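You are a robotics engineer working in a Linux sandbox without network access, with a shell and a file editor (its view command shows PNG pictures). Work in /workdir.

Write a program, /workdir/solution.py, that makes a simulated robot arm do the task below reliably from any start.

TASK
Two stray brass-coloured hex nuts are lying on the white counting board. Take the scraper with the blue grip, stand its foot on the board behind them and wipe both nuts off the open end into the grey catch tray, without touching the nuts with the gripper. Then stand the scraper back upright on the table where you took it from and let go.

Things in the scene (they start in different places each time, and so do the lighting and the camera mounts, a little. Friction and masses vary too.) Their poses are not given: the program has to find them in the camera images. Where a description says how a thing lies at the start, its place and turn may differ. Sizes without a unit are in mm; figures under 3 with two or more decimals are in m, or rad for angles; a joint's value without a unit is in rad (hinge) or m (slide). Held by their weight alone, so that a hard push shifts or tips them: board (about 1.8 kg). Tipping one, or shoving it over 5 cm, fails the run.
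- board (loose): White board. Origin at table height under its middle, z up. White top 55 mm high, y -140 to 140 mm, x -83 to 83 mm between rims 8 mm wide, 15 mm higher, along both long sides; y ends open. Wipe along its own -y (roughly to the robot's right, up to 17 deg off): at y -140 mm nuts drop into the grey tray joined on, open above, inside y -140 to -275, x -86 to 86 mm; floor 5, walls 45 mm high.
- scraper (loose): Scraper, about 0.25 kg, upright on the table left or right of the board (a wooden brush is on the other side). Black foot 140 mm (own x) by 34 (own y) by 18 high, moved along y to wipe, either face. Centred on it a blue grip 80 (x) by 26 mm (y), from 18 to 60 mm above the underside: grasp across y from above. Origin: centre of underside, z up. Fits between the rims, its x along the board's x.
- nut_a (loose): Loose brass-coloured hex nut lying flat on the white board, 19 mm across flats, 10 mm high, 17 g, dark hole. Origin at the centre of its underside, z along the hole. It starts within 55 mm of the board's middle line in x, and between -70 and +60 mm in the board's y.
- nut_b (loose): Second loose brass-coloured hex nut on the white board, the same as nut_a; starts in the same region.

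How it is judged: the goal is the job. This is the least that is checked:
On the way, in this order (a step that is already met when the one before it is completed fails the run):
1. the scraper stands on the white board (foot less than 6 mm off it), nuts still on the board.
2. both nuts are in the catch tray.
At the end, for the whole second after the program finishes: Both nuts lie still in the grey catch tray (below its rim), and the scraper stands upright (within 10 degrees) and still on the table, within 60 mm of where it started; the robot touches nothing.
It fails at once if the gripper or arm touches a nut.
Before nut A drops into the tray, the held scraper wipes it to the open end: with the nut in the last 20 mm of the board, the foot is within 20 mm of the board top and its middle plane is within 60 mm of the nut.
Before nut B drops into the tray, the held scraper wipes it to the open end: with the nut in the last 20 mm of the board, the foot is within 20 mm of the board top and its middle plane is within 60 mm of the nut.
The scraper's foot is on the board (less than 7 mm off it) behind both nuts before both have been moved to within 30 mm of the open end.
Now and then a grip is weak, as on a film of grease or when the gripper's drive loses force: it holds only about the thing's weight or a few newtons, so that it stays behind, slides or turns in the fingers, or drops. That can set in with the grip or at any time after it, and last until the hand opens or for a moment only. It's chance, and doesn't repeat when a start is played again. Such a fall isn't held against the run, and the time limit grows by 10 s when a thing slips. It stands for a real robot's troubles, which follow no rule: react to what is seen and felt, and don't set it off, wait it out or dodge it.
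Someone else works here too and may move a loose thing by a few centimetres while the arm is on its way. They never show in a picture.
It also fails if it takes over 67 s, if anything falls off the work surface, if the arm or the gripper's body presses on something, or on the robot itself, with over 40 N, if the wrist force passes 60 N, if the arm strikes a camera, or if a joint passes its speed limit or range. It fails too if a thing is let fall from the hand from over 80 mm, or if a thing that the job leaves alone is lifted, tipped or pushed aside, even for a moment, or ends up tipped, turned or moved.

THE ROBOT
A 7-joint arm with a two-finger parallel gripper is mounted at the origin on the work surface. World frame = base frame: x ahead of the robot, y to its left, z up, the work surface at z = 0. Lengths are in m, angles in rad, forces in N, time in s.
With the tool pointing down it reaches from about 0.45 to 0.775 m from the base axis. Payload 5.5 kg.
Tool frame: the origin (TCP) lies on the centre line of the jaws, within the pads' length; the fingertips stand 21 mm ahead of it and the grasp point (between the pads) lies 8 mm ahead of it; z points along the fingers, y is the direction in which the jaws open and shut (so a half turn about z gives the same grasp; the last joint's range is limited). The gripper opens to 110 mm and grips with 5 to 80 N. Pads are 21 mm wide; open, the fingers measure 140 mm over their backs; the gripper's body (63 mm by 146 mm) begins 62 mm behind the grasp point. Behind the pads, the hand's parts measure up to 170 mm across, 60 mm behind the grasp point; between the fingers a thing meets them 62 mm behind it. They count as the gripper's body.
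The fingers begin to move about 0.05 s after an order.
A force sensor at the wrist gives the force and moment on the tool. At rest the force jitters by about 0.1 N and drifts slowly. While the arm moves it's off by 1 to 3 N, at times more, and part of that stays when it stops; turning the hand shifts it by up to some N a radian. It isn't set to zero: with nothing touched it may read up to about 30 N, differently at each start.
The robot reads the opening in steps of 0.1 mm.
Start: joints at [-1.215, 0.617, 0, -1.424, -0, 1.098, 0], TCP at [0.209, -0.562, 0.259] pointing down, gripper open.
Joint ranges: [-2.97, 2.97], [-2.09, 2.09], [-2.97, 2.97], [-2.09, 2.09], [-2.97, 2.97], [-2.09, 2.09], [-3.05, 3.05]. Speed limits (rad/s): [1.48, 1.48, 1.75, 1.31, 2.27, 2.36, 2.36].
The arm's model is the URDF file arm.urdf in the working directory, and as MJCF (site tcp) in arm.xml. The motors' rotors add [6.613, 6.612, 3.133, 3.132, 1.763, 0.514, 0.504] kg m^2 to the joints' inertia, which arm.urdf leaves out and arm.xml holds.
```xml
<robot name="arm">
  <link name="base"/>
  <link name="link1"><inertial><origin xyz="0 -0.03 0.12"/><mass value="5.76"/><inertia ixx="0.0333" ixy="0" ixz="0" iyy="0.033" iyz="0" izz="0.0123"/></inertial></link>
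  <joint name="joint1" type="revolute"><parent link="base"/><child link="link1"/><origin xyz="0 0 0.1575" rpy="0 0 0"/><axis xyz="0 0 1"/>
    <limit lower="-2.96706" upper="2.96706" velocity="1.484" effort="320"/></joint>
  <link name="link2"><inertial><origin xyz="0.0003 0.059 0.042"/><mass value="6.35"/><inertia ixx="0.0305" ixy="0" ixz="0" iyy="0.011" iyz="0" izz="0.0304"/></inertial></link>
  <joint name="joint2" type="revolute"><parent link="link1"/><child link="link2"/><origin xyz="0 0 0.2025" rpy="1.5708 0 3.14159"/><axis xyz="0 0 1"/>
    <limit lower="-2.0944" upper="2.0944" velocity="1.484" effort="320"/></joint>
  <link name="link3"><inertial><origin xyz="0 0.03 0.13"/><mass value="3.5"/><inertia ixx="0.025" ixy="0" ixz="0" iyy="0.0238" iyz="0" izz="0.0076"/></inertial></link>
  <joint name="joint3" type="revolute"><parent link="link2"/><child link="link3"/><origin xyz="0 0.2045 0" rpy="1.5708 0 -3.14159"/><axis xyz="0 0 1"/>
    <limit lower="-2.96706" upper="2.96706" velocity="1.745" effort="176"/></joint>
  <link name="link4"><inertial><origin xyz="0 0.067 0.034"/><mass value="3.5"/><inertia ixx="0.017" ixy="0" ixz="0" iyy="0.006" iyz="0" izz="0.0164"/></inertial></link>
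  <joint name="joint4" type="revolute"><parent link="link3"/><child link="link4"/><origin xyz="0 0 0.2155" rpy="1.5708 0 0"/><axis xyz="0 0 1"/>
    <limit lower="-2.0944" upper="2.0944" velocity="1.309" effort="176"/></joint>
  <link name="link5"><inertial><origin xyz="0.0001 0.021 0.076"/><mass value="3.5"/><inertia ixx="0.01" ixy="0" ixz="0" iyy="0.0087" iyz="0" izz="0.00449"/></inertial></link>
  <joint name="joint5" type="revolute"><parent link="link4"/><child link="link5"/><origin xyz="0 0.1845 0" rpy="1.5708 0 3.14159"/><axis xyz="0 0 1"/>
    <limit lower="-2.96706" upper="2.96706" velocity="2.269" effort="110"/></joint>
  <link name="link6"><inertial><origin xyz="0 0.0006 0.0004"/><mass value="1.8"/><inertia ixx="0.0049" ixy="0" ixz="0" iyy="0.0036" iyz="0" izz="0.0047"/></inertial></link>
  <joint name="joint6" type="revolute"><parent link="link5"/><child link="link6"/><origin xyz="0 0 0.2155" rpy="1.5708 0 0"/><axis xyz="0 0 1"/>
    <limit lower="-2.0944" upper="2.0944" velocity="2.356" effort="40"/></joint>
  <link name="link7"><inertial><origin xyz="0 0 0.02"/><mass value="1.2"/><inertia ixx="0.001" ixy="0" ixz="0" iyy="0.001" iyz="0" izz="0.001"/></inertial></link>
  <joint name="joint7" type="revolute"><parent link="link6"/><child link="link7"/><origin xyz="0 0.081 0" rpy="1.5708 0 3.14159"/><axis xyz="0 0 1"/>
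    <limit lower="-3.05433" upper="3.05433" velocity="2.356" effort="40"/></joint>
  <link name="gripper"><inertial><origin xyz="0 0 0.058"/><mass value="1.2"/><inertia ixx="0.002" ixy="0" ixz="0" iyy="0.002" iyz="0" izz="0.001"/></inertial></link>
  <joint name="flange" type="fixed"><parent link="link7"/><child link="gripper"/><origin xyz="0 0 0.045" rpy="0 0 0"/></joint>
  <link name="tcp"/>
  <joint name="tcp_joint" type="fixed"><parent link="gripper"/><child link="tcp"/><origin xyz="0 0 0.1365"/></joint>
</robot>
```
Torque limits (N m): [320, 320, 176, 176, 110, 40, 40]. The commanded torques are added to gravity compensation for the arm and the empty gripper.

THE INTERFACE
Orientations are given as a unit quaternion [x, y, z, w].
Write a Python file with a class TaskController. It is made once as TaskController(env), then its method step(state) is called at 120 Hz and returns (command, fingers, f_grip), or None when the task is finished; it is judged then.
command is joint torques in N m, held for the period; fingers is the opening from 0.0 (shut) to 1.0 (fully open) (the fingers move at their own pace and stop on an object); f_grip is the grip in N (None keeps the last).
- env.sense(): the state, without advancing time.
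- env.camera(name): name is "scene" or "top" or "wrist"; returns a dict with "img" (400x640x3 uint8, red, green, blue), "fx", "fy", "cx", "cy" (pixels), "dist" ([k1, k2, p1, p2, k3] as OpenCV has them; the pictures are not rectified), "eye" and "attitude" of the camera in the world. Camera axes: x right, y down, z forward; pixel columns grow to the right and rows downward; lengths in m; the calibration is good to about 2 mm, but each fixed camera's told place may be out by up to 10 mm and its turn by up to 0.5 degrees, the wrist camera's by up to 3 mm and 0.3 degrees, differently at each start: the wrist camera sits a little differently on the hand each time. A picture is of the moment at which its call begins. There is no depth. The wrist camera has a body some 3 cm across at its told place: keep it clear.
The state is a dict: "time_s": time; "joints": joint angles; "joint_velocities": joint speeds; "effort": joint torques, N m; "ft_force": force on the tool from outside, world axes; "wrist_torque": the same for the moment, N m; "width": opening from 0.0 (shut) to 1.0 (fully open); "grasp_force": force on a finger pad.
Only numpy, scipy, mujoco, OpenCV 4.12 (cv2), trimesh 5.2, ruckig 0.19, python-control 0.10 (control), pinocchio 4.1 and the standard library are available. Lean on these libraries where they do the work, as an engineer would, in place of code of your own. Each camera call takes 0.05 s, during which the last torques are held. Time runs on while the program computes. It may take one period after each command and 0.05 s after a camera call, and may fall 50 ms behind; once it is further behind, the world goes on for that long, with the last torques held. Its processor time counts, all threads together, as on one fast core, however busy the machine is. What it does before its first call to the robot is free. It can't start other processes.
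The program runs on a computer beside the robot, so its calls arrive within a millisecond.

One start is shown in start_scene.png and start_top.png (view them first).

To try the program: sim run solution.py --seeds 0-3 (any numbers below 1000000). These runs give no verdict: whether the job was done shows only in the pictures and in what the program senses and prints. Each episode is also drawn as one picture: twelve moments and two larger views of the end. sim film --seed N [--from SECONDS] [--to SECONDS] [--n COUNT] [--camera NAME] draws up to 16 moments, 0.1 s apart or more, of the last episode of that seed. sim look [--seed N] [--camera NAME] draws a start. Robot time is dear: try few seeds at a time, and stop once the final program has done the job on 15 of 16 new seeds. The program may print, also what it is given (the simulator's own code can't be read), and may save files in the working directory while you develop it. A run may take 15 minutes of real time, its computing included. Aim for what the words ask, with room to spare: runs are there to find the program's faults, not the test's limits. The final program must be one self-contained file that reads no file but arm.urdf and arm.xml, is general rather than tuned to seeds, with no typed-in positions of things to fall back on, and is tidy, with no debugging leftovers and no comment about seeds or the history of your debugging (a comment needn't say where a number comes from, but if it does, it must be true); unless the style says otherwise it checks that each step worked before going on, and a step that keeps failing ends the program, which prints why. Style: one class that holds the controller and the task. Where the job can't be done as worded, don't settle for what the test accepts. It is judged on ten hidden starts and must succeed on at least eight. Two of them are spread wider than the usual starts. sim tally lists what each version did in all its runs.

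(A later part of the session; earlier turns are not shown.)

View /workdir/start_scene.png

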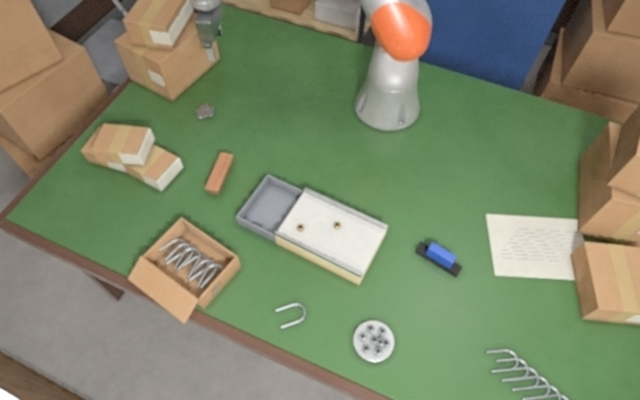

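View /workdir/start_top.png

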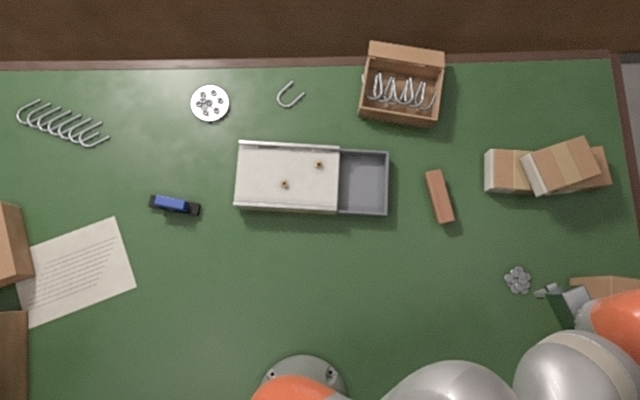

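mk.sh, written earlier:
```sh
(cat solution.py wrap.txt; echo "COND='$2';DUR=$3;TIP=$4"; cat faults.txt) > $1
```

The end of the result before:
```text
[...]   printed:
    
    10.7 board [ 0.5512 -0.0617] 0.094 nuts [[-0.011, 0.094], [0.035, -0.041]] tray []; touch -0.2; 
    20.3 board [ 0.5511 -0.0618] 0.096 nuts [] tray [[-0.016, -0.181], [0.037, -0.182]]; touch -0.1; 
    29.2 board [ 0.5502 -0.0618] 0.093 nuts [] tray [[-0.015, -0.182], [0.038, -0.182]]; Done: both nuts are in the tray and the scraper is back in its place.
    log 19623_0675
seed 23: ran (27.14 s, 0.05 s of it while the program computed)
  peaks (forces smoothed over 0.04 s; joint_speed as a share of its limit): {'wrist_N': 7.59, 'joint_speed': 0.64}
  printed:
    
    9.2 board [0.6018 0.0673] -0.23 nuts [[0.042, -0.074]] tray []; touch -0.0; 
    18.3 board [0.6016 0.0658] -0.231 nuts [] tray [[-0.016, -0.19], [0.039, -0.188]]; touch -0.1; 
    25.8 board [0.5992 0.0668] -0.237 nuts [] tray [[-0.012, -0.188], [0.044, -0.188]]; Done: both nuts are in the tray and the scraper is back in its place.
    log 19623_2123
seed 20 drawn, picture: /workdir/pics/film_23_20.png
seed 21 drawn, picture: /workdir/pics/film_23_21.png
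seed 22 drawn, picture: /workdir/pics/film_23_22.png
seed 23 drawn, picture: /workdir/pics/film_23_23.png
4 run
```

```bash
cd /workdir; python - <<'E'
import pickle,glob,numpy as np
for f in sorted(glob.glob('data/r*')):
    V,L=pickle.load(open(f,'rb')); m=(abs(L[:,7]-25.8)<1); g=L[m,8]; print(f,np.percentile(g,[1,5,50]).round(1),(g<40).sum())
E
cat solution.py; python -m pyflakes solution.py; awk 'length>120' solution.py
```

```text
data/r18131_0060.pkl [49.9 49.9 49.9] 2
data/r18131_0362.pkl [49.9 49.9 49.9] 2
data/r18131_0735.pkl [50. 50. 50.] 2
data/r18131_1825.pkl [49.9 49.9 49.9] 2
data/r18236_0820.pkl [49.9 49.9 49.9] 4
data/r18321_0814.pkl [50. 50. 50.] 7
data/r18452_0235.pkl [49.9 49.9 50. ] 6
data/r18646_0820.pkl [49.9 49.9 49.9] 8
data/r18781_0814.pkl [49.8 49.8 49.9] 5
data/r18891_0235.pkl [50. 50. 50.] 4
"""Wipe two nuts off the counting board into its tray with the scraper, then put the scraper back.

The task is a generator that yields once per control period and moves the joint reference that
`step` tracks. A step that goes wrong raises RuntimeError; the task then gets clear, looks
again and carries on from what it finds. Poses are 4x4 matrices, lengths are in metres.
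"""
from collections import Counter
from itertools import product
from types import SimpleNamespace

import cv2
import mujoco
import numpy as np
import ruckig
from scipy.interpolate import CubicSpline
from scipy.optimize import least_squares
from scipy.spatial.transform import Rotation

# Arm and gripper
DT = 1 / 120
JOINT_SPEED = 0.65 * np.array([1.48, 1.48, 1.75, 1.31, 2.27, 2.36, 2.36])
JOINT_ACCEL = np.array([2.0, 2.0, 2.5, 2.5, 4.0, 4.0, 5.0])
BANDWIDTH = 28.0                # rad/s
REACH = (0.42, 0.78)
FULL_OPENING = 0.110
GRIP_FORCE = 50.0
TOUCH_FORCE = 3.0
BUMP_FORCE = 10.0

# Things, in their own frames
BOARD_TOP, BOARD_END, BOARD_SIDE = 0.055, 0.140, 0.083
RIM_TOP, RIM_SIDE = 0.070, 0.091
TRAY_FLOOR, TRAY_TOP, TRAY_END, TRAY_SIDE = 0.005, 0.045, 0.275, 0.086
FOOT = np.array([[-0.070, -0.017, 0.0], [0.070, 0.017, 0.018]])
GRIP = np.array([[-0.040, -0.013, 0.018], [0.040, 0.013, 0.060]])
GRIP_CENTRE = GRIP.mean(axis=0)
GRIP_ROUNDING = 0.003
NUT_RADIUS, NUT_HEIGHT = 0.011, 0.010
NUT_COUNT = 2
MASK_BLEED = 0.6                # pixels by which blur widens the grip's mask

# Plan
GRASP_HEIGHT = 0.045            # TCP above the scraper's underside
CARRY_HEIGHT = 0.100            # scraper's underside above the table
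VIEW_HEIGHT = 0.230             # TCP above the table when looking for the scraper
CLOSE_HEIGHT = 0.120            # TCP above the scraper's underside for the last look
TRAY_VIEW_HEIGHT = 0.300
LOOK_Y = 0.025                  # from here the held scraper leaves the back of the board in view
STAND_Y = 0.118                 # rearmost place with the whole foot on the board
FINISH_Y = -0.128               # leading face just past the open end
CHECK_Y = -0.020                # from here the held scraper leaves the open end in view
MAX_TRIES = 4


def pose(position=(0, 0, 0), rotvec=(0, 0, 0)):
    matrix = np.eye(4)
    matrix[:3, :3] = Rotation.from_rotvec(rotvec).as_matrix()
    matrix[:3, 3] = position
    return matrix


def level_pose(x, y, z, yaw):
    return pose((x, y, z), (0, 0, yaw))


def raised(frame, height):
    return pose((0, 0, height)) @ frame


def at_height(frame, z):
    return raised(frame, z - frame[2, 3])


def apply(frame, points):
    return np.asarray(points) @ frame[:3, :3].T + frame[:3, 3]


def yaw_of(frame):
    return np.arctan2(frame[1, 0], frame[0, 0])


def tilt_of(frame):
    return np.arccos(np.clip(frame[2, 2], -1, 1))


def corners(box):
    return np.array(list(product(*np.transpose(box))))


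def lowest_point(scraper):
    return apply(scraper, np.vstack([corners(FOOT), corners(GRIP)]))[:, 2].min()


def project(view, points):
    local = apply(view.from_world, points)
    return (local @ view.K.T)[..., :2] / np.maximum(local[..., 2:], 1e-3)


def back_project(view, pixels, z):
    """Where the rays through the pixels meet the level plane at height z."""
    rays = np.c_[pixels, np.ones(len(pixels))] @ np.linalg.inv(view.K).T @ view.from_world[:3, :3]
    return view.eye + rays * ((z - view.eye[2]) / rays[:, 2:])


def silhouette(view, points):
    """Mask of the convex hull of the points as the view sees it."""
    mask = np.zeros(view.img.shape[:2], np.uint8)
    cv2.fillConvexPoly(mask, cv2.convexHull(np.int32(np.round(project(view, points)))), 1)
    return mask > 0


def sample(image, pixels):
    pixels = np.float32(pixels)
    return cv2.remap(np.float32(image), pixels[..., 0], pixels[..., 1], cv2.INTER_LINEAR)


def blobs(mask, min_area):
    """Outlines of the connected parts of a mask."""
    outlines, _ = cv2.findContours(np.uint8(mask), cv2.RETR_EXTERNAL, cv2.CHAIN_APPROX_NONE)
    return [o[:, 0] for o in outlines if cv2.contourArea(o) >= min_area]


def overlap(first, second):
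    return np.sum(first & second) / max(np.sum(first | second), 1)


def channels(view):
    return cv2.split(cv2.GaussianBlur(np.float32(view.img), (3, 3), 0.7))


def blue_mask(view):
    """Patches of plain blue, together with the paler or darker blue faces joined to them."""
    red, green, blue = channels(view)
    blueness = (blue + 15) / (np.maximum(red, green) + 15)
    threshold = max(1.08, np.percentile(blueness[::4, ::4], 75) + 0.05)
    count, labels = cv2.connectedComponents(np.uint8(blueness > threshold))
    plain = np.bincount(labels[blueness > threshold + 0.12], minlength=count) > 15
    return plain[labels]


def grey_and_white(view):
    """Two pictures in which the board stands out: lack of colour, and brightness in all colours."""
    planes = channels(view)
    low, high = np.min(planes, axis=0), np.max(planes, axis=0)
    return (low + 20) / (high + 20), low / 400


def contrast(image, known, sigma=2.5):
    """An image less its local mean, zero where it isn't known."""
    mean = cv2.GaussianBlur(image * known, (0, 0), sigma) / (cv2.GaussianBlur(known, (0, 0), sigma) + 1e-4)
    return (image - mean) * known


HAND_DOWN = pose(rotvec=(np.pi, 0, 0))
HALF_TURN = pose(rotvec=(0, 0, np.pi))
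TOP_GRASP = pose((0, 0, GRASP_HEIGHT)) @ HAND_DOWN     # the tool in the scraper's frame


class TaskController:
    def __init__(self, env):
        self.model = mujoco.MjModel.from_xml_path("arm.xml")
        self.model.opt.gravity[:] = 0       # the robot compensates gravity itself
        self.data = mujoco.MjData(self.model)
        self.env = env
        self.state = env.sense()
        self.q_ref = np.array(self.state["joints"])
        self.qd_ref = np.zeros(7)
        self.qdd_ref = np.zeros(7)
        self.integral = np.zeros(7)
        self.force = np.array(self.state["ft_force"])
        self.opening = FULL_OPENING

        self.board = None       # board pose
        self.home = None        # scraper pose where it was first taken
        self.scraper = None     # scraper pose when last seen or let go
        self.standing = False   # whether it then stood level on the table or the board
        self.rest = None        # nearest clear place to stand the held scraper
        self.hold = None        # tool pose in the scraper's frame, None with an empty hand
        self.held_width = None  # the grip's size between the fingers
        self.held_look = None   # where the grip was in the wrist picture just after grasping
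        self.wiped = False
        self.returned = False
        self.parking = self.tool
        self.task = self.run()

    # ------------------------------------------------------------------ control

    def step(self, state):
        self.state = state
        self.force += 0.3 * (np.array(state["ft_force"]) - self.force)
        try:
            next(self.task)
        except StopIteration:
            return None
        return self.torque(), self.opening / FULL_OPENING, GRIP_FORCE

    def torque(self):
        """Computed-torque PID about the joint reference."""
        self.data.qpos[:] = self.state["joints"]
        self.data.qvel[:] = self.state["joint_velocities"]
        mujoco.mj_forward(self.model, self.data)
        error = self.q_ref - self.data.qpos
        self.integral = np.clip(self.integral + error * DT, -5e-4, 5e-4)
        accel = (self.qdd_ref + BANDWIDTH ** 2 * (error + 5 * self.integral)
                 + 1.7 * BANDWIDTH * (self.qd_ref - self.data.qvel))
        torque = np.zeros(7)
        mujoco.mj_mulM(self.model, self.data, torque, accel)
        return torque + self.data.qfrc_bias

    def forward(self, q):
        self.data.qpos[:] = q
        mujoco.mj_kinematics(self.model, self.data)
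        tool = np.eye(4)
        tool[:3, :3] = self.data.site_xmat[0].reshape(3, 3)
        tool[:3, 3] = self.data.site_xpos[0]
        return tool

    def inverse(self, goal, q):
        """Damped least squares from q; the elbow swings out only as far as it has to."""
        weight = np.array([1, 1, 0.3, 1, 1, 1, 1])
        jacobian = np.zeros((6, 7))
        for _ in range(30):
            tool = self.forward(q)
            turn = cv2.Rodrigues(goal[:3, :3] @ tool[:3, :3].T)[0][:, 0]
            error = np.r_[goal[:3, 3] - tool[:3, 3], turn]
            if np.abs(error).max() < 2e-5:
                break
            mujoco.mj_comPos(self.model, self.data)
            mujoco.mj_jacSite(self.model, self.data, jacobian[:3], jacobian[3:], 0)
            scaled = jacobian * weight
            q = q + weight * (scaled.T @ np.linalg.solve(scaled @ scaled.T + 1e-4 * np.eye(6), error))
        if np.abs(error).max() > 1e-3 or np.any(np.abs(q) > self.model.jnt_range[:, 1] - 0.02):
            raise RuntimeError("the place is out of reach")
        return q

    @property
    def tool(self):
        return self.forward(self.q_ref)

    @property
    def width(self):
        return self.state["width"] * FULL_OPENING

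    @staticmethod
    def coordinates(tool):
        """Radius, bearing, height, twist of the hand from facing the base, and lean (x, y)."""
        x, y, z = tool[:3, 3]
        bearing = np.arctan2(y, x)
        lean = Rotation.align_vectors(tool[:3, 2], (0, 0, -1))[0].as_rotvec()
        twist = (yaw_of(pose(rotvec=-lean) @ tool) - bearing) % (2 * np.pi) - np.pi
        return np.array([np.hypot(x, y), bearing, z, twist, lean[0], lean[1]])

    def plan(self, goal, q, straight=True):
        """Joint path from q to the goal, along a line or an arc about the base."""
        start = self.forward(q)
        first, last = self.coordinates(start), self.coordinates(goal)
        count = 4 + int(np.linalg.norm(last - first) / 0.12)
        path = [q]
        for s in np.linspace(0, 1, count)[1:]:
            radius, bearing, z, twist, *lean = first + s * (last - first)
            tool = pose(rotvec=(*lean, 0)) @ pose(rotvec=(0, 0, bearing + twist + np.pi)) @ HAND_DOWN
            if straight:
                x, y = (1 - s) * start[:2, 3] + s * goal[:2, 3]
                radius, bearing = max(np.hypot(x, y), min(REACH[0], radius)), np.arctan2(y, x)
            tool[:3, 3] = radius * np.cos(bearing), radius * np.sin(bearing), z
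            path.append(self.inverse(tool, path[-1]))
        return CubicSpline(np.linspace(0, 1, count), path)

    def move(self, goal, speed=0.25, stop_force=BUMP_FORCE, straight=True):
        """Move the tool to the goal. Returns True if it stopped early on a change of force."""
        path = self.plan(goal, self.q_ref, straight)
        length = np.linalg.norm(goal[:3, 3] - self.tool[:3, 3]) + 1e-4
        rates = np.abs(path(np.linspace(0, 1, 30), 1)).max(axis=0) + 1e-4
        accel = min((1.2 if self.hold is None else 0.7) / length, np.min(JOINT_ACCEL / rates))
        timing = ruckig.Ruckig(1, DT)
        order, now = ruckig.InputParameter(1), ruckig.OutputParameter(1)
        order.target_position = [1.0]
        order.max_velocity = [min(speed / length, np.min(JOINT_SPEED / rates))]
        order.max_acceleration = [accel]
        order.max_jerk = [8 * accel]
        yield
        baseline = self.force.copy()
        touched = dropped = stopping = False
        while timing.update(order, now) == ruckig.Result.Working:
            now.pass_to_input(order)
            s, sd, sdd = now.new_position[0], now.new_velocity[0], now.new_acceleration[0]
            self.q_ref, self.qd_ref = path(s), path(s, 1) * sd
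            self.qdd_ref = path(s, 1) * sdd + path(s, 2) * sd ** 2
            yield
            touched |= np.linalg.norm(self.force - baseline) > stop_force
            dropped |= self.hold is not None and not self.gripping()
            if (touched or dropped) and not stopping:
                stopping = True
                order.control_interface = ruckig.ControlInterface.Velocity
                order.max_acceleration, order.max_jerk = [2.5 * accel], [60 * accel]
        self.qd_ref, self.qdd_ref = np.zeros(7), np.zeros(7)
        if dropped:
            raise RuntimeError("the scraper slipped out of the hand")
        return touched

    def go(self, goal, speed=0.25, stop_force=BUMP_FORCE, straight=True):
        """A move that should meet nothing; if it does, it backs off."""
        start = self.tool
        if (yield from self.move(goal, speed, stop_force, straight)):
            back = start[:3, 3] - self.tool[:3, 3]
            yield from self.move(pose(back * min(1, 0.01 / (np.linalg.norm(back) + 1e-6))) @ self.tool, 0.1, np.inf)
            raise RuntimeError("the hand met something in its way")

    def travel(self, goal):
        """A longer move, clear of everything. The low-hanging scraper takes the short way."""
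        loaded = self.hold is not None
        yield from self.go(goal, 0.25 if loaded else 0.6, 2 * BUMP_FORCE, straight=loaded)

    def wait(self, seconds):
        end = self.state["time_s"] + seconds
        while self.state["time_s"] < end:
            yield

    def set_opening(self, opening):
        """Order the fingers and wait until they stand still."""
        self.opening = opening
        yield from self.wait(0.1)
        for _ in range(20):
            before = self.width
            yield from self.wait(0.06)
            if abs(self.width - before) < 3e-4:
                break

    def gripping(self):
        return self.width > self.held_width - 0.005

    # ------------------------------------------------------------------ vision

    def look(self, name="wrist"):
        """A rectified picture taken at rest, with a mask of what the hand leaves in view."""
        yield from self.wait(0.1)
        view = self.make_view(self.env.camera(name))
        if name == "wrist":
            view.clear = ~self.hand_mask(view, self.tool, self.width, self.hold)
< truncated lines 350-586 >
...iew = yield from self.look("top")
            self.board = self.match_board(view, (np.mean(REACH), 0), 0.35, np.radians(np.arange(-40, 41, 4)))
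        if self.hold is None and not self.returned:
            yield from self.locate_scraper()
            if not self.standing:
                yield from self.set_upright()
            if not (self.wiped and self.is_back()):
                yield from self.take_scraper()
        if self.hold is not None:
            if not self.wiped:
                yield from self.wipe_board()
            yield from self.put_back()
        self.returned = True
        yield from self.check_tray()

    def recover(self, keep_hold):
        """Get clear. A scraper that isn't held well is stood on the nearest free place, to be taken afresh."""
        if self.hold is not None and not self.gripping():
            self.scraper, self.hold, self.standing = self.tool @ np.linalg.inv(self.hold), None, False
        if self.hold is None:
            yield from self.set_opening(max(self.width, 0.05))
            yield from self.go(at_height(self.tool, max(self.tool[2, 3], VIEW_HEIGHT)))
        elif keep_hold and self.held_look is not None and self.holds_well((yield from self.look())):
            yield from self.lift()
        else:
            yield from self.feel_down(self.rest)

    def facing(self, frame):
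        """The scraper's frame or its half-turned twin, whichever the hand turns to more easily."""
        now = self.coordinates(self.tool)[3]

        def effort(option):
            twist = self.coordinates(option @ TOP_GRASP)[3]
            return abs(twist - now) + 10 * (abs(twist) > 2.0)

        return min((frame, frame @ HALF_TURN), key=effort)

    def viewpoint(self, frame, z, offset=(0, 0)):
        """The hand pointing down over a frame, shifted along its own x and y, and kept within reach."""
        tool = self.facing(level_pose(*frame[:2, 3], z, yaw_of(frame))) @ HAND_DOWN @ pose((*offset, 0))
        radius = np.hypot(*tool[:2, 3])
        tool[:2, 3] *= np.clip(radius, *REACH) / radius
        return tool

    def search_scraper(self):
        for name in ("top", "scene"):
            sighting = self.find_grip((yield from self.look(name)))
            if sighting is not None:
                return sighting.rough
        self.scraper = None
        yield from self.travel(self.parking)
        raise RuntimeError("the scraper is nowhere to be seen")

    def locate_scraper(self):
        """Find the scraper with the wrist camera, first from high up and, if it stands, from close by."""
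        self.opening = FULL_OPENING
        for _ in range(6):
            if self.scraper is None:
                self.scraper = yield from self.search_scraper()
            close = self.standing
            yield from self.travel(self.viewpoint(self.scraper, self.scraper[2, 3] + CLOSE_HEIGHT) if close
                                   else self.viewpoint(self.scraper, VIEW_HEIGHT, (0.015, 0)))
            sighting = self.find_grip((yield from self.look()), self.support_height(self.scraper) + GRIP_CENTRE[2])
            self.standing = False
            if sighting is None or not sighting.whole:
                if not close:
                    self.scraper = sighting and sighting.rough
                continue
            found = self.standing_pose([sighting], sighting.rough, 1 if close else 2)
            if found is None:
                self.scraper = sighting.rough
                yield from self.study_scraper()
                if not self.standing:
                    return
                found, close = self.scraper, True
            self.scraper, self.standing = self.facing(found), True
            if close:
                return
        raise RuntimeError("can't get a clear view of the scraper")

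    def study_scraper(self):
        """Look at a scraper that doesn't seem to stand level from several sides."""
        sightings = []
        for offset in ((0.03, 0.0), (0.04, 0.07), (0.04, -0.10)):
            yield from self.travel(self.viewpoint(self.scraper, VIEW_HEIGHT, offset))
            sighting = self.find_grip((yield from self.look()), self.scraper[2, 3] + GRIP_CENTRE[2])
            if sighting is not None and sighting.whole:
                sightings.append(sighting)
        if len(sightings) < 2:
            raise RuntimeError("can't get a clear view of the scraper")
        found = self.standing_pose(sightings, sightings[0].rough)
        self.standing = found is not None
        self.scraper = found if self.standing else (yield from self.fallen_pose(sightings))

    def grasp(self, hold, clearance):
        """Close the fingers on the grip, with the tool at `hold` in the scraper's frame."""
        goal = self.scraper @ hold
        grip_width = np.abs(hold[:3, 1]) @ (GRIP[1] - GRIP[0])
        self.opening = grip_width + 2 * clearance
        yield from self.travel(goal @ pose((0, 0, GRASP_HEIGHT - CLOSE_HEIGHT + 0.02)))
        yield from self.set_opening(self.opening)
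        yield from self.go(goal, 0.04)
        view = yield from self.look()
        expected = silhouette(view, apply(self.scraper, corners(GRIP)))
        if overlap(blue_mask(view) & view.clear, expected & view.clear) < 0.7:
            self.standing = False
            raise RuntimeError("the grip isn't between the fingers")
        yield from self.set_opening(0.0)
        if abs(self.width - grip_width) > 0.004:
            self.standing = False
            yield from self.set_opening(grip_width + 2 * clearance)
            raise RuntimeError("the fingers didn't close on the grip")
        self.hold, self.held_width, self.held_look = hold, grip_width, None

    def lift(self):
        """Raise the scraper a little, see that it came along, then raise it clear of the rims."""
        yield from self.go(raised(self.tool, 0.012), 0.08, 2 * BUMP_FORCE)
        self.check_hold((yield from self.look()))
        lowest = lowest_point(self.tool @ np.linalg.inv(self.hold))
        yield from self.go(raised(self.tool, max(CARRY_HEIGHT - lowest, 0.005)), 0.2)
        self.check_hold((yield from self.look()))

    def take_scraper(self):
        yield from self.grasp(TOP_GRASP, 0.014)
        if self.home is None:
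            self.home = self.scraper
        self.rest = self.scraper
        self.held_look = self.held_extent((yield from self.look()))
        yield from self.lift()

    def set_upright(self):
        """Pick up a scraper that lies tilted or on its side, and stand it in its place."""
        if self.home is None:
            raise RuntimeError("the scraper doesn't stand upright on the table")
        if tilt_of(self.scraper) < np.pi / 4:
            self.scraper = self.facing(self.scraper)
            holds, clearance = [TOP_GRASP], 0.014
        else:
            # Taken by the grip's ends with a leaning hand, it stands after a quarter turn.
            up = np.sign(self.scraper[2, 1])
            holds = [pose((0, 0.008 * up, 0.044), (-up * lean, 0, 0)) @ pose((0, 0, 0.008), (0, 0, turn)) @ HAND_DOWN
                     for lean, turn in product(np.radians([45, 62]), np.radians([90, -90]))]
            clearance = 0.010
            yield from self.check_nuts_clear()
        hold, place = yield from self.choose_hold(holds)
        yield from self.travel(at_height(self.scraper @ hold @ pose((0, 0, -0.055)), VIEW_HEIGHT - 0.03))
        yield from self.grasp(hold, clearance)
        self.rest = place
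        yield from self.lift()
        yield from self.feel_down(place)
        yield from self.locate_scraper()
        if not self.standing:
            raise RuntimeError("the scraper didn't stay upright")

    def choose_hold(self, holds):
        """A hold and a way round at home that the arm can reach, the hand leaning away from the board."""
        options = []
        for hold, place in product(holds, (self.home, self.home @ HALF_TURN)):
            stops = [raised(self.scraper, 0.1), self.scraper, raised(self.scraper, 0.1), raised(place, 0.1), place]
            q, effort = self.q_ref, 0.0
            yield
            try:
                for stop in stops:
                    end = self.plan(stop @ hold, q, straight=False)(1.0)
                    q, effort = end, effort + np.abs(end - q).max()
            except RuntimeError:
                continue
            hand = place @ hold @ pose((0, 0, -0.15))
            options.append((effort + 10 * (self.support_height(hand) > 0), hold, place))
        if not options:
            raise RuntimeError("the fallen scraper is out of reach")
        return min(options, key=lambda option: option[0])[1:]

    def check_nuts_clear(self):
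        """The fingers go low beside a lying scraper, so no nut may be next to its grip's ends."""
        view = yield from self.look()
        for in_tray, z in ((False, BOARD_TOP), (True, TRAY_FLOOR)):
            for nut in self.find_nuts(view, in_tray):
                x, y, along = apply(np.linalg.inv(self.scraper) @ self.board, (*nut, z + NUT_HEIGHT))
                if abs(x) < 0.080 and abs(y) < 0.020 and 0.015 < along < 0.075:
                    raise RuntimeError("the scraper can't be taken without touching a nut")

    def on_board(self, y, z=BOARD_TOP, x=0.0):
        """A scraper pose across the board."""
        return self.board @ level_pose(x, y, z, np.pi)

    def inspect_board(self, y):
        """With the scraper held above the board, find the board afresh. Returns the picture."""
        for _ in range(3):
            before = self.board
            yield from self.travel(self.on_board(y, CARRY_HEIGHT + 0.005, -0.004) @ self.hold)
            view = yield from self.look()
            self.locate_board(view)
            if np.linalg.norm(self.board[:2, 3] - before[:2, 3]) < 0.02:
                break
        return view

    def lower_to(self, place):
        """Lower the scraper to just above a place."""
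        yield from self.go(raised(place, 0.022) @ self.hold, 0.2)
        yield from self.go(raised(place, 0.002) @ self.hold, 0.03, 2 * TOUCH_FORCE)

    def touch_down(self, place):
        yield from self.wait(0.1)
        if not (yield from self.move(raised(place, -0.003) @ self.hold, 0.008, TOUCH_FORCE)):
            raise RuntimeError("the foot didn't touch down")

    def wipe_board(self):
        """Stand the foot at the back of the board, wipe to the open end and see that the board is bare."""
        view = yield from self.inspect_board(LOOK_Y)
        behind = [y + NUT_RADIUS + FOOT[1, 1] + 0.007 for _, y in self.find_nuts(view)]
        start = max([STAND_Y, *behind])
        overhangs = start > STAND_Y + 0.008
        self.rest = self.home if overhangs else self.on_board(start)
        self.check_hold(view)

        yield from self.go(self.on_board(start, CARRY_HEIGHT) @ self.hold)
        yield from self.lower_to(self.on_board(start))
        if overhangs:       # a nut lies at the very back: bring the foot wholly over the board first
            start = STAND_Y
            yield from self.go(self.on_board(start, BOARD_TOP + 0.002) @ self.hold, 0.05)
            self.rest = self.on_board(start)
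        yield from self.touch_down(self.on_board(start))
        self.check_hold((yield from self.look()))

        z = self.tool[2, 3] - GRASP_HEIGHT + 0.0005     # just grazing, so that the board isn't dragged
        yield from self.move(self.on_board(start, z) @ self.hold, 0.01, np.inf)
        yield from self.go(self.on_board(FINISH_Y, z) @ self.hold, 0.08)
        self.rest = self.on_board(CHECK_Y)
        yield from self.go(raised(self.rest, 0.002) @ self.hold, 0.15)
        self.wiped = True
        yield from self.lift()
        if self.find_nuts((yield from self.inspect_board(CHECK_Y))):
            self.wiped = False
            raise RuntimeError("a nut is still on the board")

    def put_back(self):
        yield from self.travel(raised(self.home, CARRY_HEIGHT) @ self.hold)
        self.rest = self.home
        self.check_hold((yield from self.look()))
        yield from self.lower_to(self.home)
        yield from self.touch_down(self.home)
        yield from self.let_go(self.home)
        yield from self.locate_scraper()
        if not self.is_back():
            raise RuntimeError("the scraper doesn't stand in its place")

    def feel_down(self, place):
        """Stand the scraper on a place by touch, not trusting how it sits in the fingers, and let go."""
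        if np.linalg.norm((place @ self.hold)[:2, 3] - self.tool[:2, 3]) > 0.005:
            over = raised(place, CARRY_HEIGHT + 0.015 - place[2, 3]) @ self.hold
            yield from self.go(at_height(self.tool, max(over[2, 3], self.tool[2, 3])), 0.2, 2 * BUMP_FORCE)
            yield from self.travel(over)
        near = raised(place, 0.045) @ self.hold
        if self.tool[2, 3] > near[2, 3]:
            yield from self.go(near, 0.2)
        yield from self.move(raised(place, -0.010) @ self.hold, 0.025, 1.5 * TOUCH_FORCE)
        yield from self.let_go(place)

    def let_go(self, place):
        """Open a little first, so that the fingers steady the scraper as it settles, then withdraw."""
        self.hold = None
        self.scraper, self.standing = place, True
        yield from self.set_opening(self.held_width + 0.006)
        yield from self.set_opening(self.held_width + 0.020)
        yield from self.go(self.tool @ pose((0, 0, GRASP_HEIGHT - CLOSE_HEIGHT)), 0.2)

    def is_back(self):
        return self.standing and np.linalg.norm(self.scraper[:3, 3] - self.home[:3, 3]) < 0.02

    def check_tray(self):
        yield from self.go(at_height(self.tool, max(self.tool[2, 3], VIEW_HEIGHT - 0.03)), 0.4)
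        for x, y in ((-0.055, -0.17), (-0.09, -0.22)):
            yield from self.travel(self.viewpoint(self.on_board(y, x=x), TRAY_VIEW_HEIGHT))
            view = yield from self.look()
            self.locate_board(view)
            if len(self.find_nuts(view, in_tray=True)) >= NUT_COUNT:
                return
            if self.find_nuts(view):
                self.wiped = self.returned = self.standing = False
                raise RuntimeError("a nut is still on the board")
        raise RuntimeError("the nuts aren't both to be seen in the tray")
Traceback (most recent call last):
  File "<stdin>", line 3, in <module>
IndexError: index -1 is out of bounds for axis 0 with size 0
```

```bash
cd /workdir; sed -i 's/raised(place, -0.010) @ self.hold, 0.025/raised(place, -0.005) @ self.hold, 0.025/; s/# rearmost place with the whole foot on the board/# at the back, with the whole foot on the board/' solution.py; awk 'length>120' solution.py; sim run solution.py --seeds 100-107
```

```text
seed 100: ran (29.69 s)
  peaks (forces smoothed over 0.04 s; joint_speed as a share of its limit): {'wrist_N': 5.48, 'joint_speed': 0.65}
  printed:
    Done: both nuts are in the tray and the scraper is back in its place.
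seed 101: ran (28.33 s)
  peaks (forces smoothed over 0.04 s; joint_speed as a share of its limit): {'wrist_N': 7.21, 'joint_speed': 0.65}
  printed:
    Done: both nuts are in the tray and the scraper is back in its place.
seed 102: ran (28.12 s)
  peaks (forces smoothed over 0.04 s; joint_speed as a share of its limit): {'wrist_N': 4.53, 'joint_speed': 0.65}
  printed:
    Done: both nuts are in the tray and the scraper is back in its place.
seed 103: ran (27.44 s)
  peaks (forces smoothed over 0.04 s; joint_speed as a share of its limit): {'wrist_N': 5.23, 'joint_speed': 0.65}
  printed:
    Done: both nuts are in the tray and the scraper is back in its place.
seed 104: ran (27.32 s)
  peaks (forces smoothed over 0.04 s; joint_speed as a share of its limit): {'wrist_N': 5.56, 'joint_speed': 0.63}
  printed:
    Done: both nuts are in the tray and the scraper is back in its place.
seed 105: ran (27.46 s)
  peaks (forces smoothed over 0.04 s; joint_speed as a share of its limit): {'wrist_N': 7.42, 'joint_speed': 0.61}
  printed:
    Done: both nuts are in the tray and the scraper is back in its place.
seed 106: ran (27.77 s, 0.06 s of it while the program computed)
  peaks (forces smoothed over 0.04 s; joint_speed as a share of its limit): {'wrist_N': 5.31, 'joint_speed': 0.62}
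  printed:
    Done: both nuts are in the tray and the scraper is back in its place.
seed 107: ran (29.05 s)
  peaks (forces smoothed over 0.04 s; joint_speed as a share of its limit): {'wrist_N': 6.09, 'joint_speed': 0.65}
  printed:
    Done: both nuts are in the tray and the scraper is back in its place.
seed 100 drawn, picture: /workdir/pics/film_31_100.png
seed 101 drawn, picture: /workdir/pics/film_31_101.png
seed 102 drawn, picture: /workdir/pics/film_31_102.png
seed 103 drawn, picture: /workdir/pics/film_31_103.png
seed 104 drawn, picture: /workdir/pics/film_31_104.png
seed 105 drawn, picture: /workdir/pics/film_31_105.png
seed 106 drawn, picture: /workdir/pics/film_31_106.png
seed 107 drawn, picture: /workdir/pics/film_31_107.png
8 run
```

```bash
cd /workdir; sim run solution.py --seeds 108-115
```

```text
seed 108: ran (28.21 s, 0.05 s of it while the program computed)
  peaks (forces smoothed over 0.04 s; joint_speed as a share of its limit): {'wrist_N': 4.34, 'joint_speed': 0.6}
  printed:
    Done: both nuts are in the tray and the scraper is back in its place.
seed 109: ran (29.07 s)
  peaks (forces smoothed over 0.04 s; joint_speed as a share of its limit): {'wrist_N': 4.59, 'joint_speed': 0.65}
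  printed:
    Done: both nuts are in the tray and the scraper is back in its place.
seed 110: ran (31.27 s)
  peaks (forces smoothed over 0.04 s; joint_speed as a share of its limit): {'wrist_N': 5.15, 'joint_speed': 0.65}
  printed:
    Done: both nuts are in the tray and the scraper is back in its place.
seed 111: ran (26.87 s)
  peaks (forces smoothed over 0.04 s; joint_speed as a share of its limit): {'wrist_N': 7.08, 'joint_speed': 0.6}
  printed:
    Done: both nuts are in the tray and the scraper is back in its place.
seed 112: ran (27.58 s)
  peaks (forces smoothed over 0.04 s; joint_speed as a share of its limit): {'wrist_N': 7.45, 'joint_speed': 0.65}
  printed:
    Done: both nuts are in the tray and the scraper is back in its place.
seed 113: ran (27.83 s)
  peaks (forces smoothed over 0.04 s; joint_speed as a share of its limit): {'wrist_N': 5.99, 'joint_speed': 0.61}
  printed:
    Done: both nuts are in the tray and the scraper is back in its place.
seed 114: ran (29.19 s)
  peaks (forces smoothed over 0.04 s; joint_speed as a share of its limit): {'wrist_N': 5.54, 'joint_speed': 0.65}
  printed:
    Done: both nuts are in the tray and the scraper is back in its place.
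seed 115: ran (28.6 s)
  peaks (forces smoothed over 0.04 s; joint_speed as a share of its limit): {'wrist_N': 6.08, 'joint_speed': 0.65}
  printed:
    Done: both nuts are in the tray and the scraper is back in its place.
seed 108 drawn, picture: /workdir/pics/film_39_108.png
seed 109 drawn, picture: /workdir/pics/film_39_109.png
seed 110 drawn, picture: /workdir/pics/film_39_110.png
seed 111 drawn, picture: /workdir/pics/film_39_111.png
seed 112 drawn, picture: /workdir/pics/film_39_112.png
seed 113 drawn, picture: /workdir/pics/film_39_113.png
seed 114 drawn, picture: /workdir/pics/film_39_114.png
seed 115 drawn, picture: /workdir/pics/film_39_115.png
8 run
```

```bash
cd /workdir; python - <<'E'
import cv2,glob,numpy as np
I=[]
for s in range(100,116):
    i=cv2.imread(glob.glob(f'pics/film_*_{s}.png')[0]); a=cv2.resize(i[:225,:300],(333,250)); b=cv2.resize(i[675:],(666,250),interpolation=cv2.INTER_AREA)
    x=np.hstack([a,b]); cv2.putText(x,str(s),(5,240),0,.8,(0,0,255),2); I.append(x)
cv2.imwrite('m.png',np.vstack([np.hstack(I[k:k+2]) for k in range(0,16,2)]))
E
sim tally
```

View /workdir/m.png

```text
versions 1-3: 7 runs
version 4, fa.py: 1 runs, on seeds 6; peak wrist force 5 N, highest fall 18 mm, largest shift of a thing to be left alone 408 mm
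version 5, fb.py: 1 runs, on seeds 9; peak wrist force 23 N, highest fall 0 mm, largest shift of a thing to be left alone 574 mm
version 6, fc.py: 1 runs, on seeds 1; peak wrist force 25 N, highest fall 17 mm, largest shift of a thing to be left alone 3 mm
version 7, fa.py: 1 runs, on seeds 6; peak wrist force 7 N, highest fall 24 mm, largest shift of a thing to be left alone 1 mm
version 8, fb.py: 1 runs, on seeds 9; peak wrist force 6 N, highest fall 29 mm, largest shift of a thing to be left alone 2 mm
version 9, fc.py: 1 runs, on seeds 1; peak wrist force 7 N, highest fall 24 mm, largest shift of a thing to be left alone 3 mm
version 10, fl.py: 2 runs, on seeds 4,7; peak wrist force 22 N, highest fall 0 mm, largest shift of a thing to be left alone 148 mm
version 11, fd.py: 1 runs, on seeds 8; peak wrist force 17 N, highest fall 25 mm, largest shift of a thing to be left alone 1 mm
version 12, fl.py: 2 runs, on seeds 4,9; peak wrist force 8 N, highest fall 24 mm, largest shift of a thing to be left alone 2 mm
version 13, fs.py: 1 runs, on seeds 12; peak wrist force 10 N, highest fall 23 mm, largest shift of a thing to be left alone 1 mm
version 14, dev.py: 4 runs, on seeds 20-23; peak wrist force 8 N, highest fall 22 mm, largest shift of a thing to be left alone 1 mm
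version 15, solution.py as it stands: 16 runs, on seeds 100-115; peak wrist force 8 N, highest fall 25 mm, largest shift of a thing to be left alone 4 mm
```

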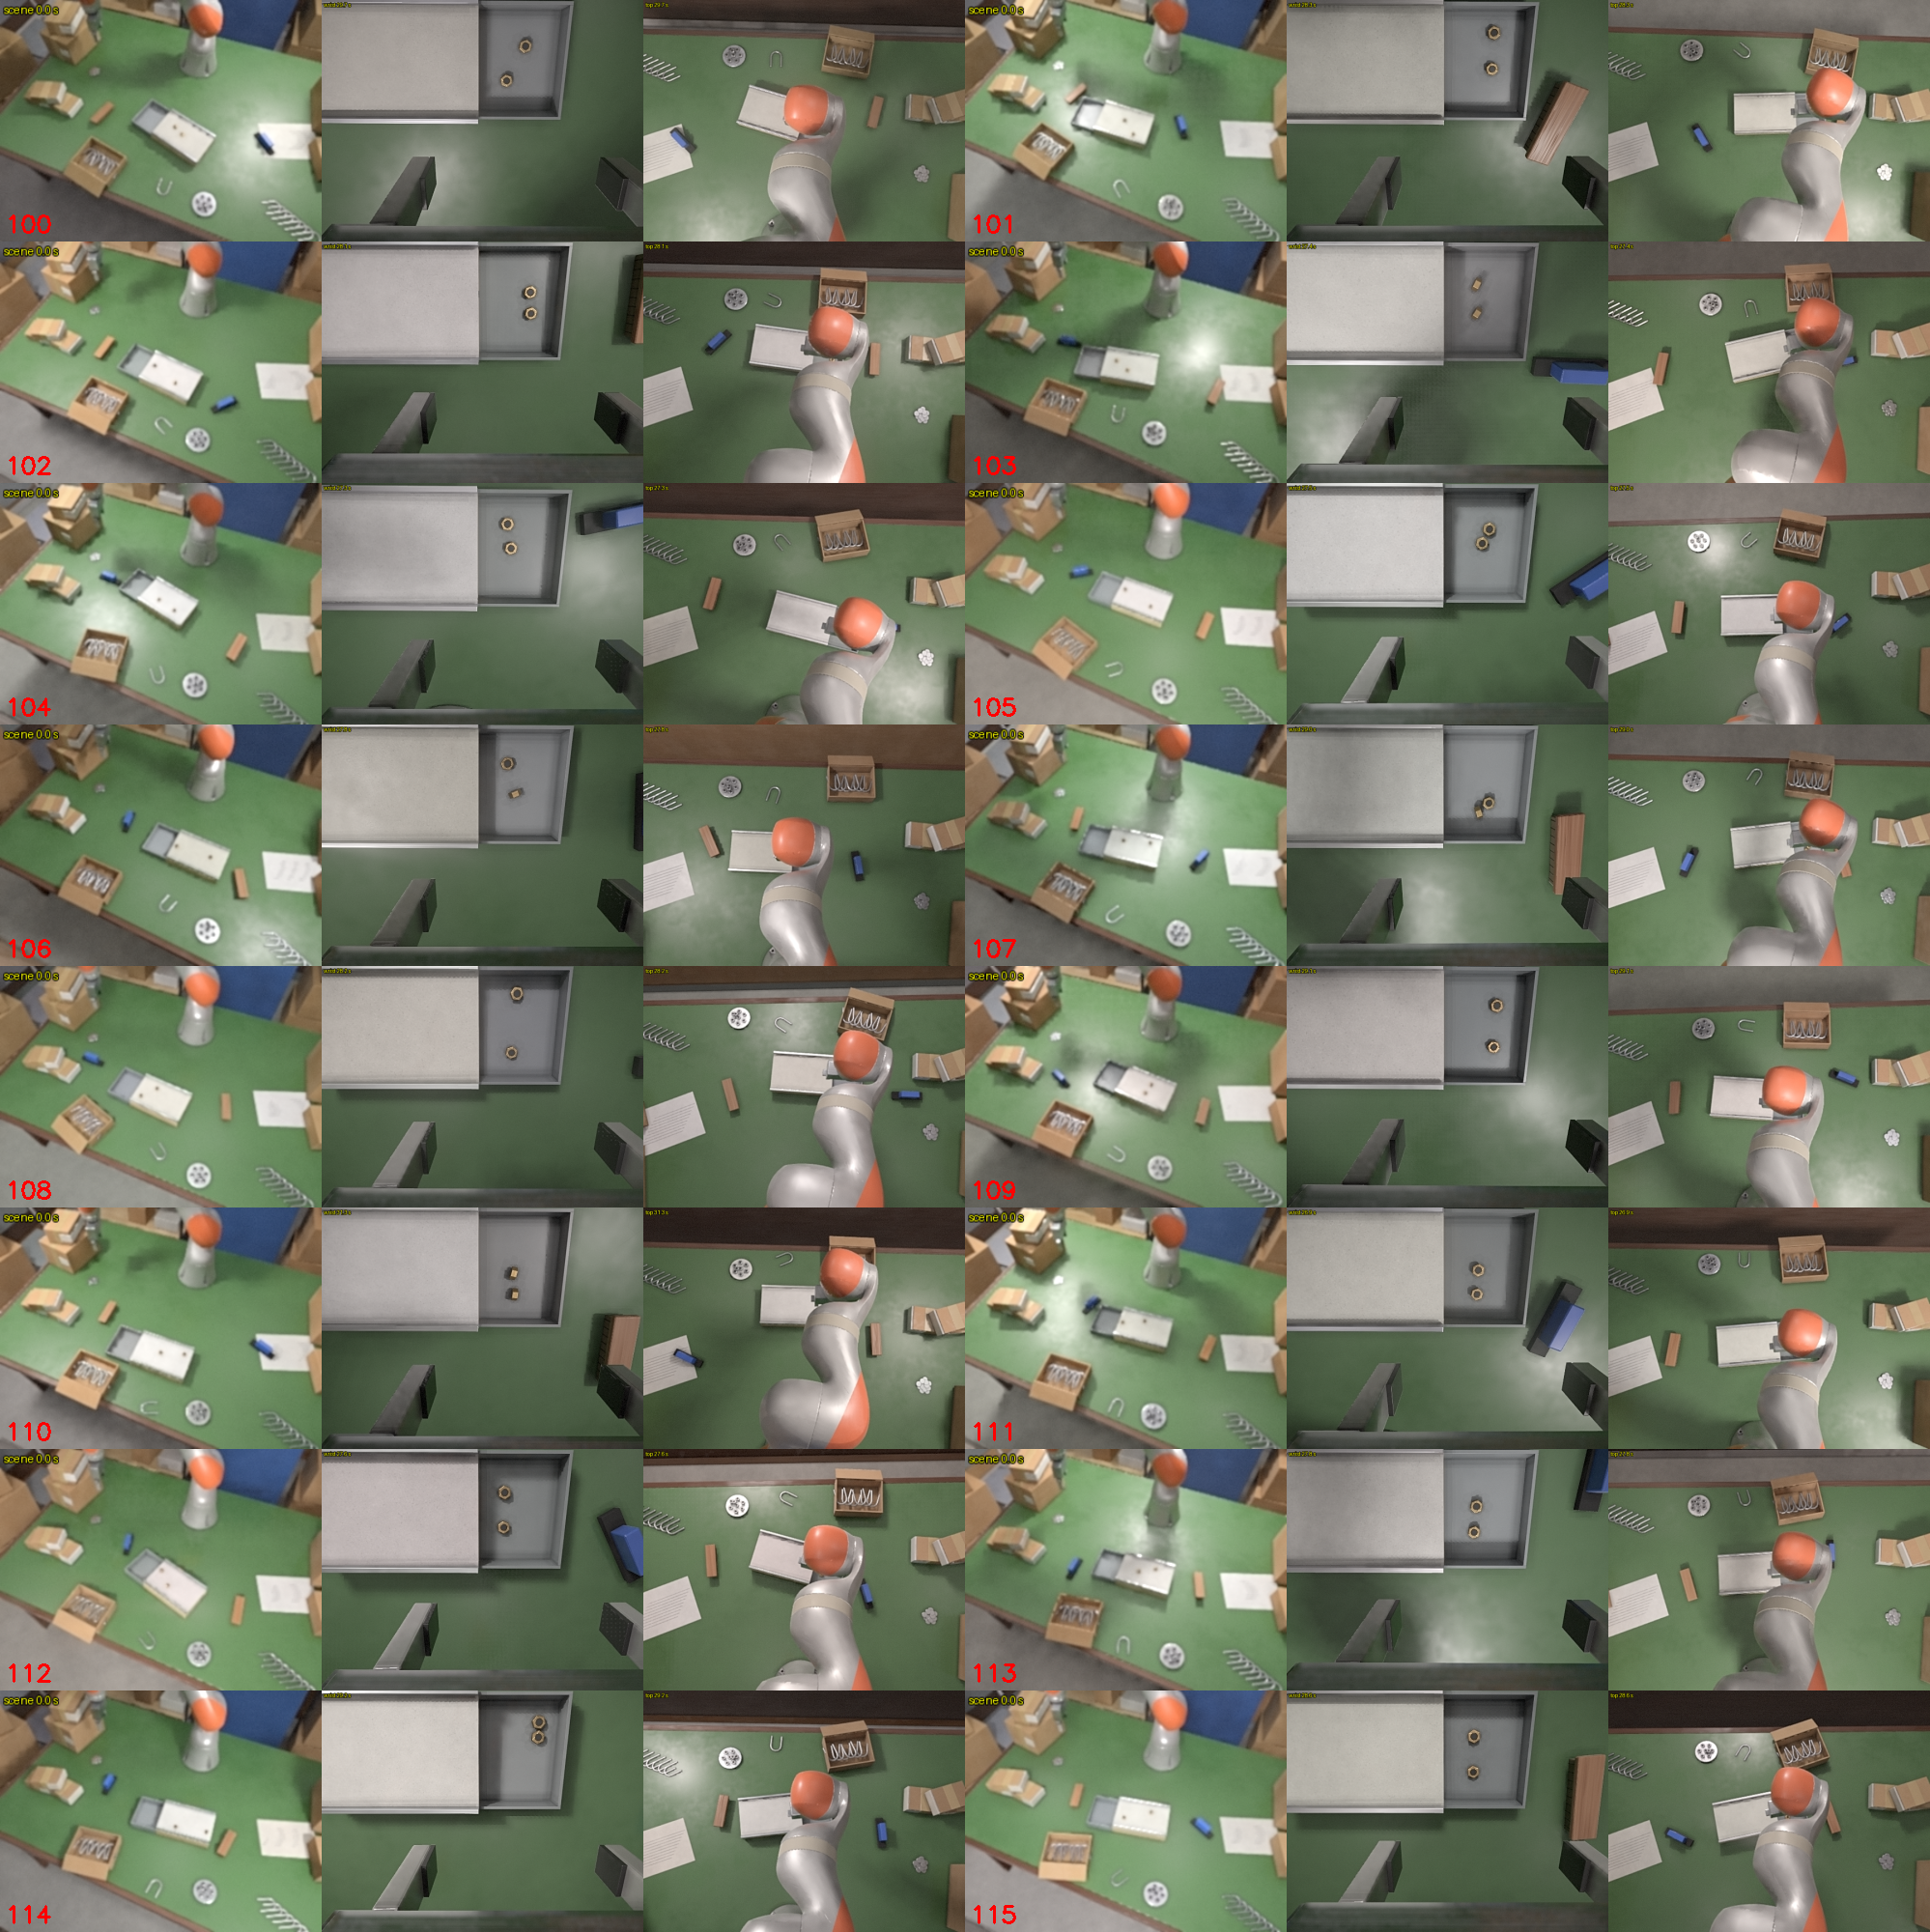

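```bash
cd /workdir; rm -rf data __pycache__ probe.py dev.py f[a-dls].py t.py t[2-8].py v.py mk.sh wrap.txt faults.txt lay.txt shift.txt m.png m2.png p.png; ls; sim tally solution.py | tail -1
```

```text
arm.urdf
arm.xml
pics
solution.py
start_scene.png
start_top.png
version 15, solution.py as it stands: 16 runs, on seeds 100-115; peak wrist force 8 N, highest fall 25 mm, largest shift of a thing to be left alone 4 mm
```

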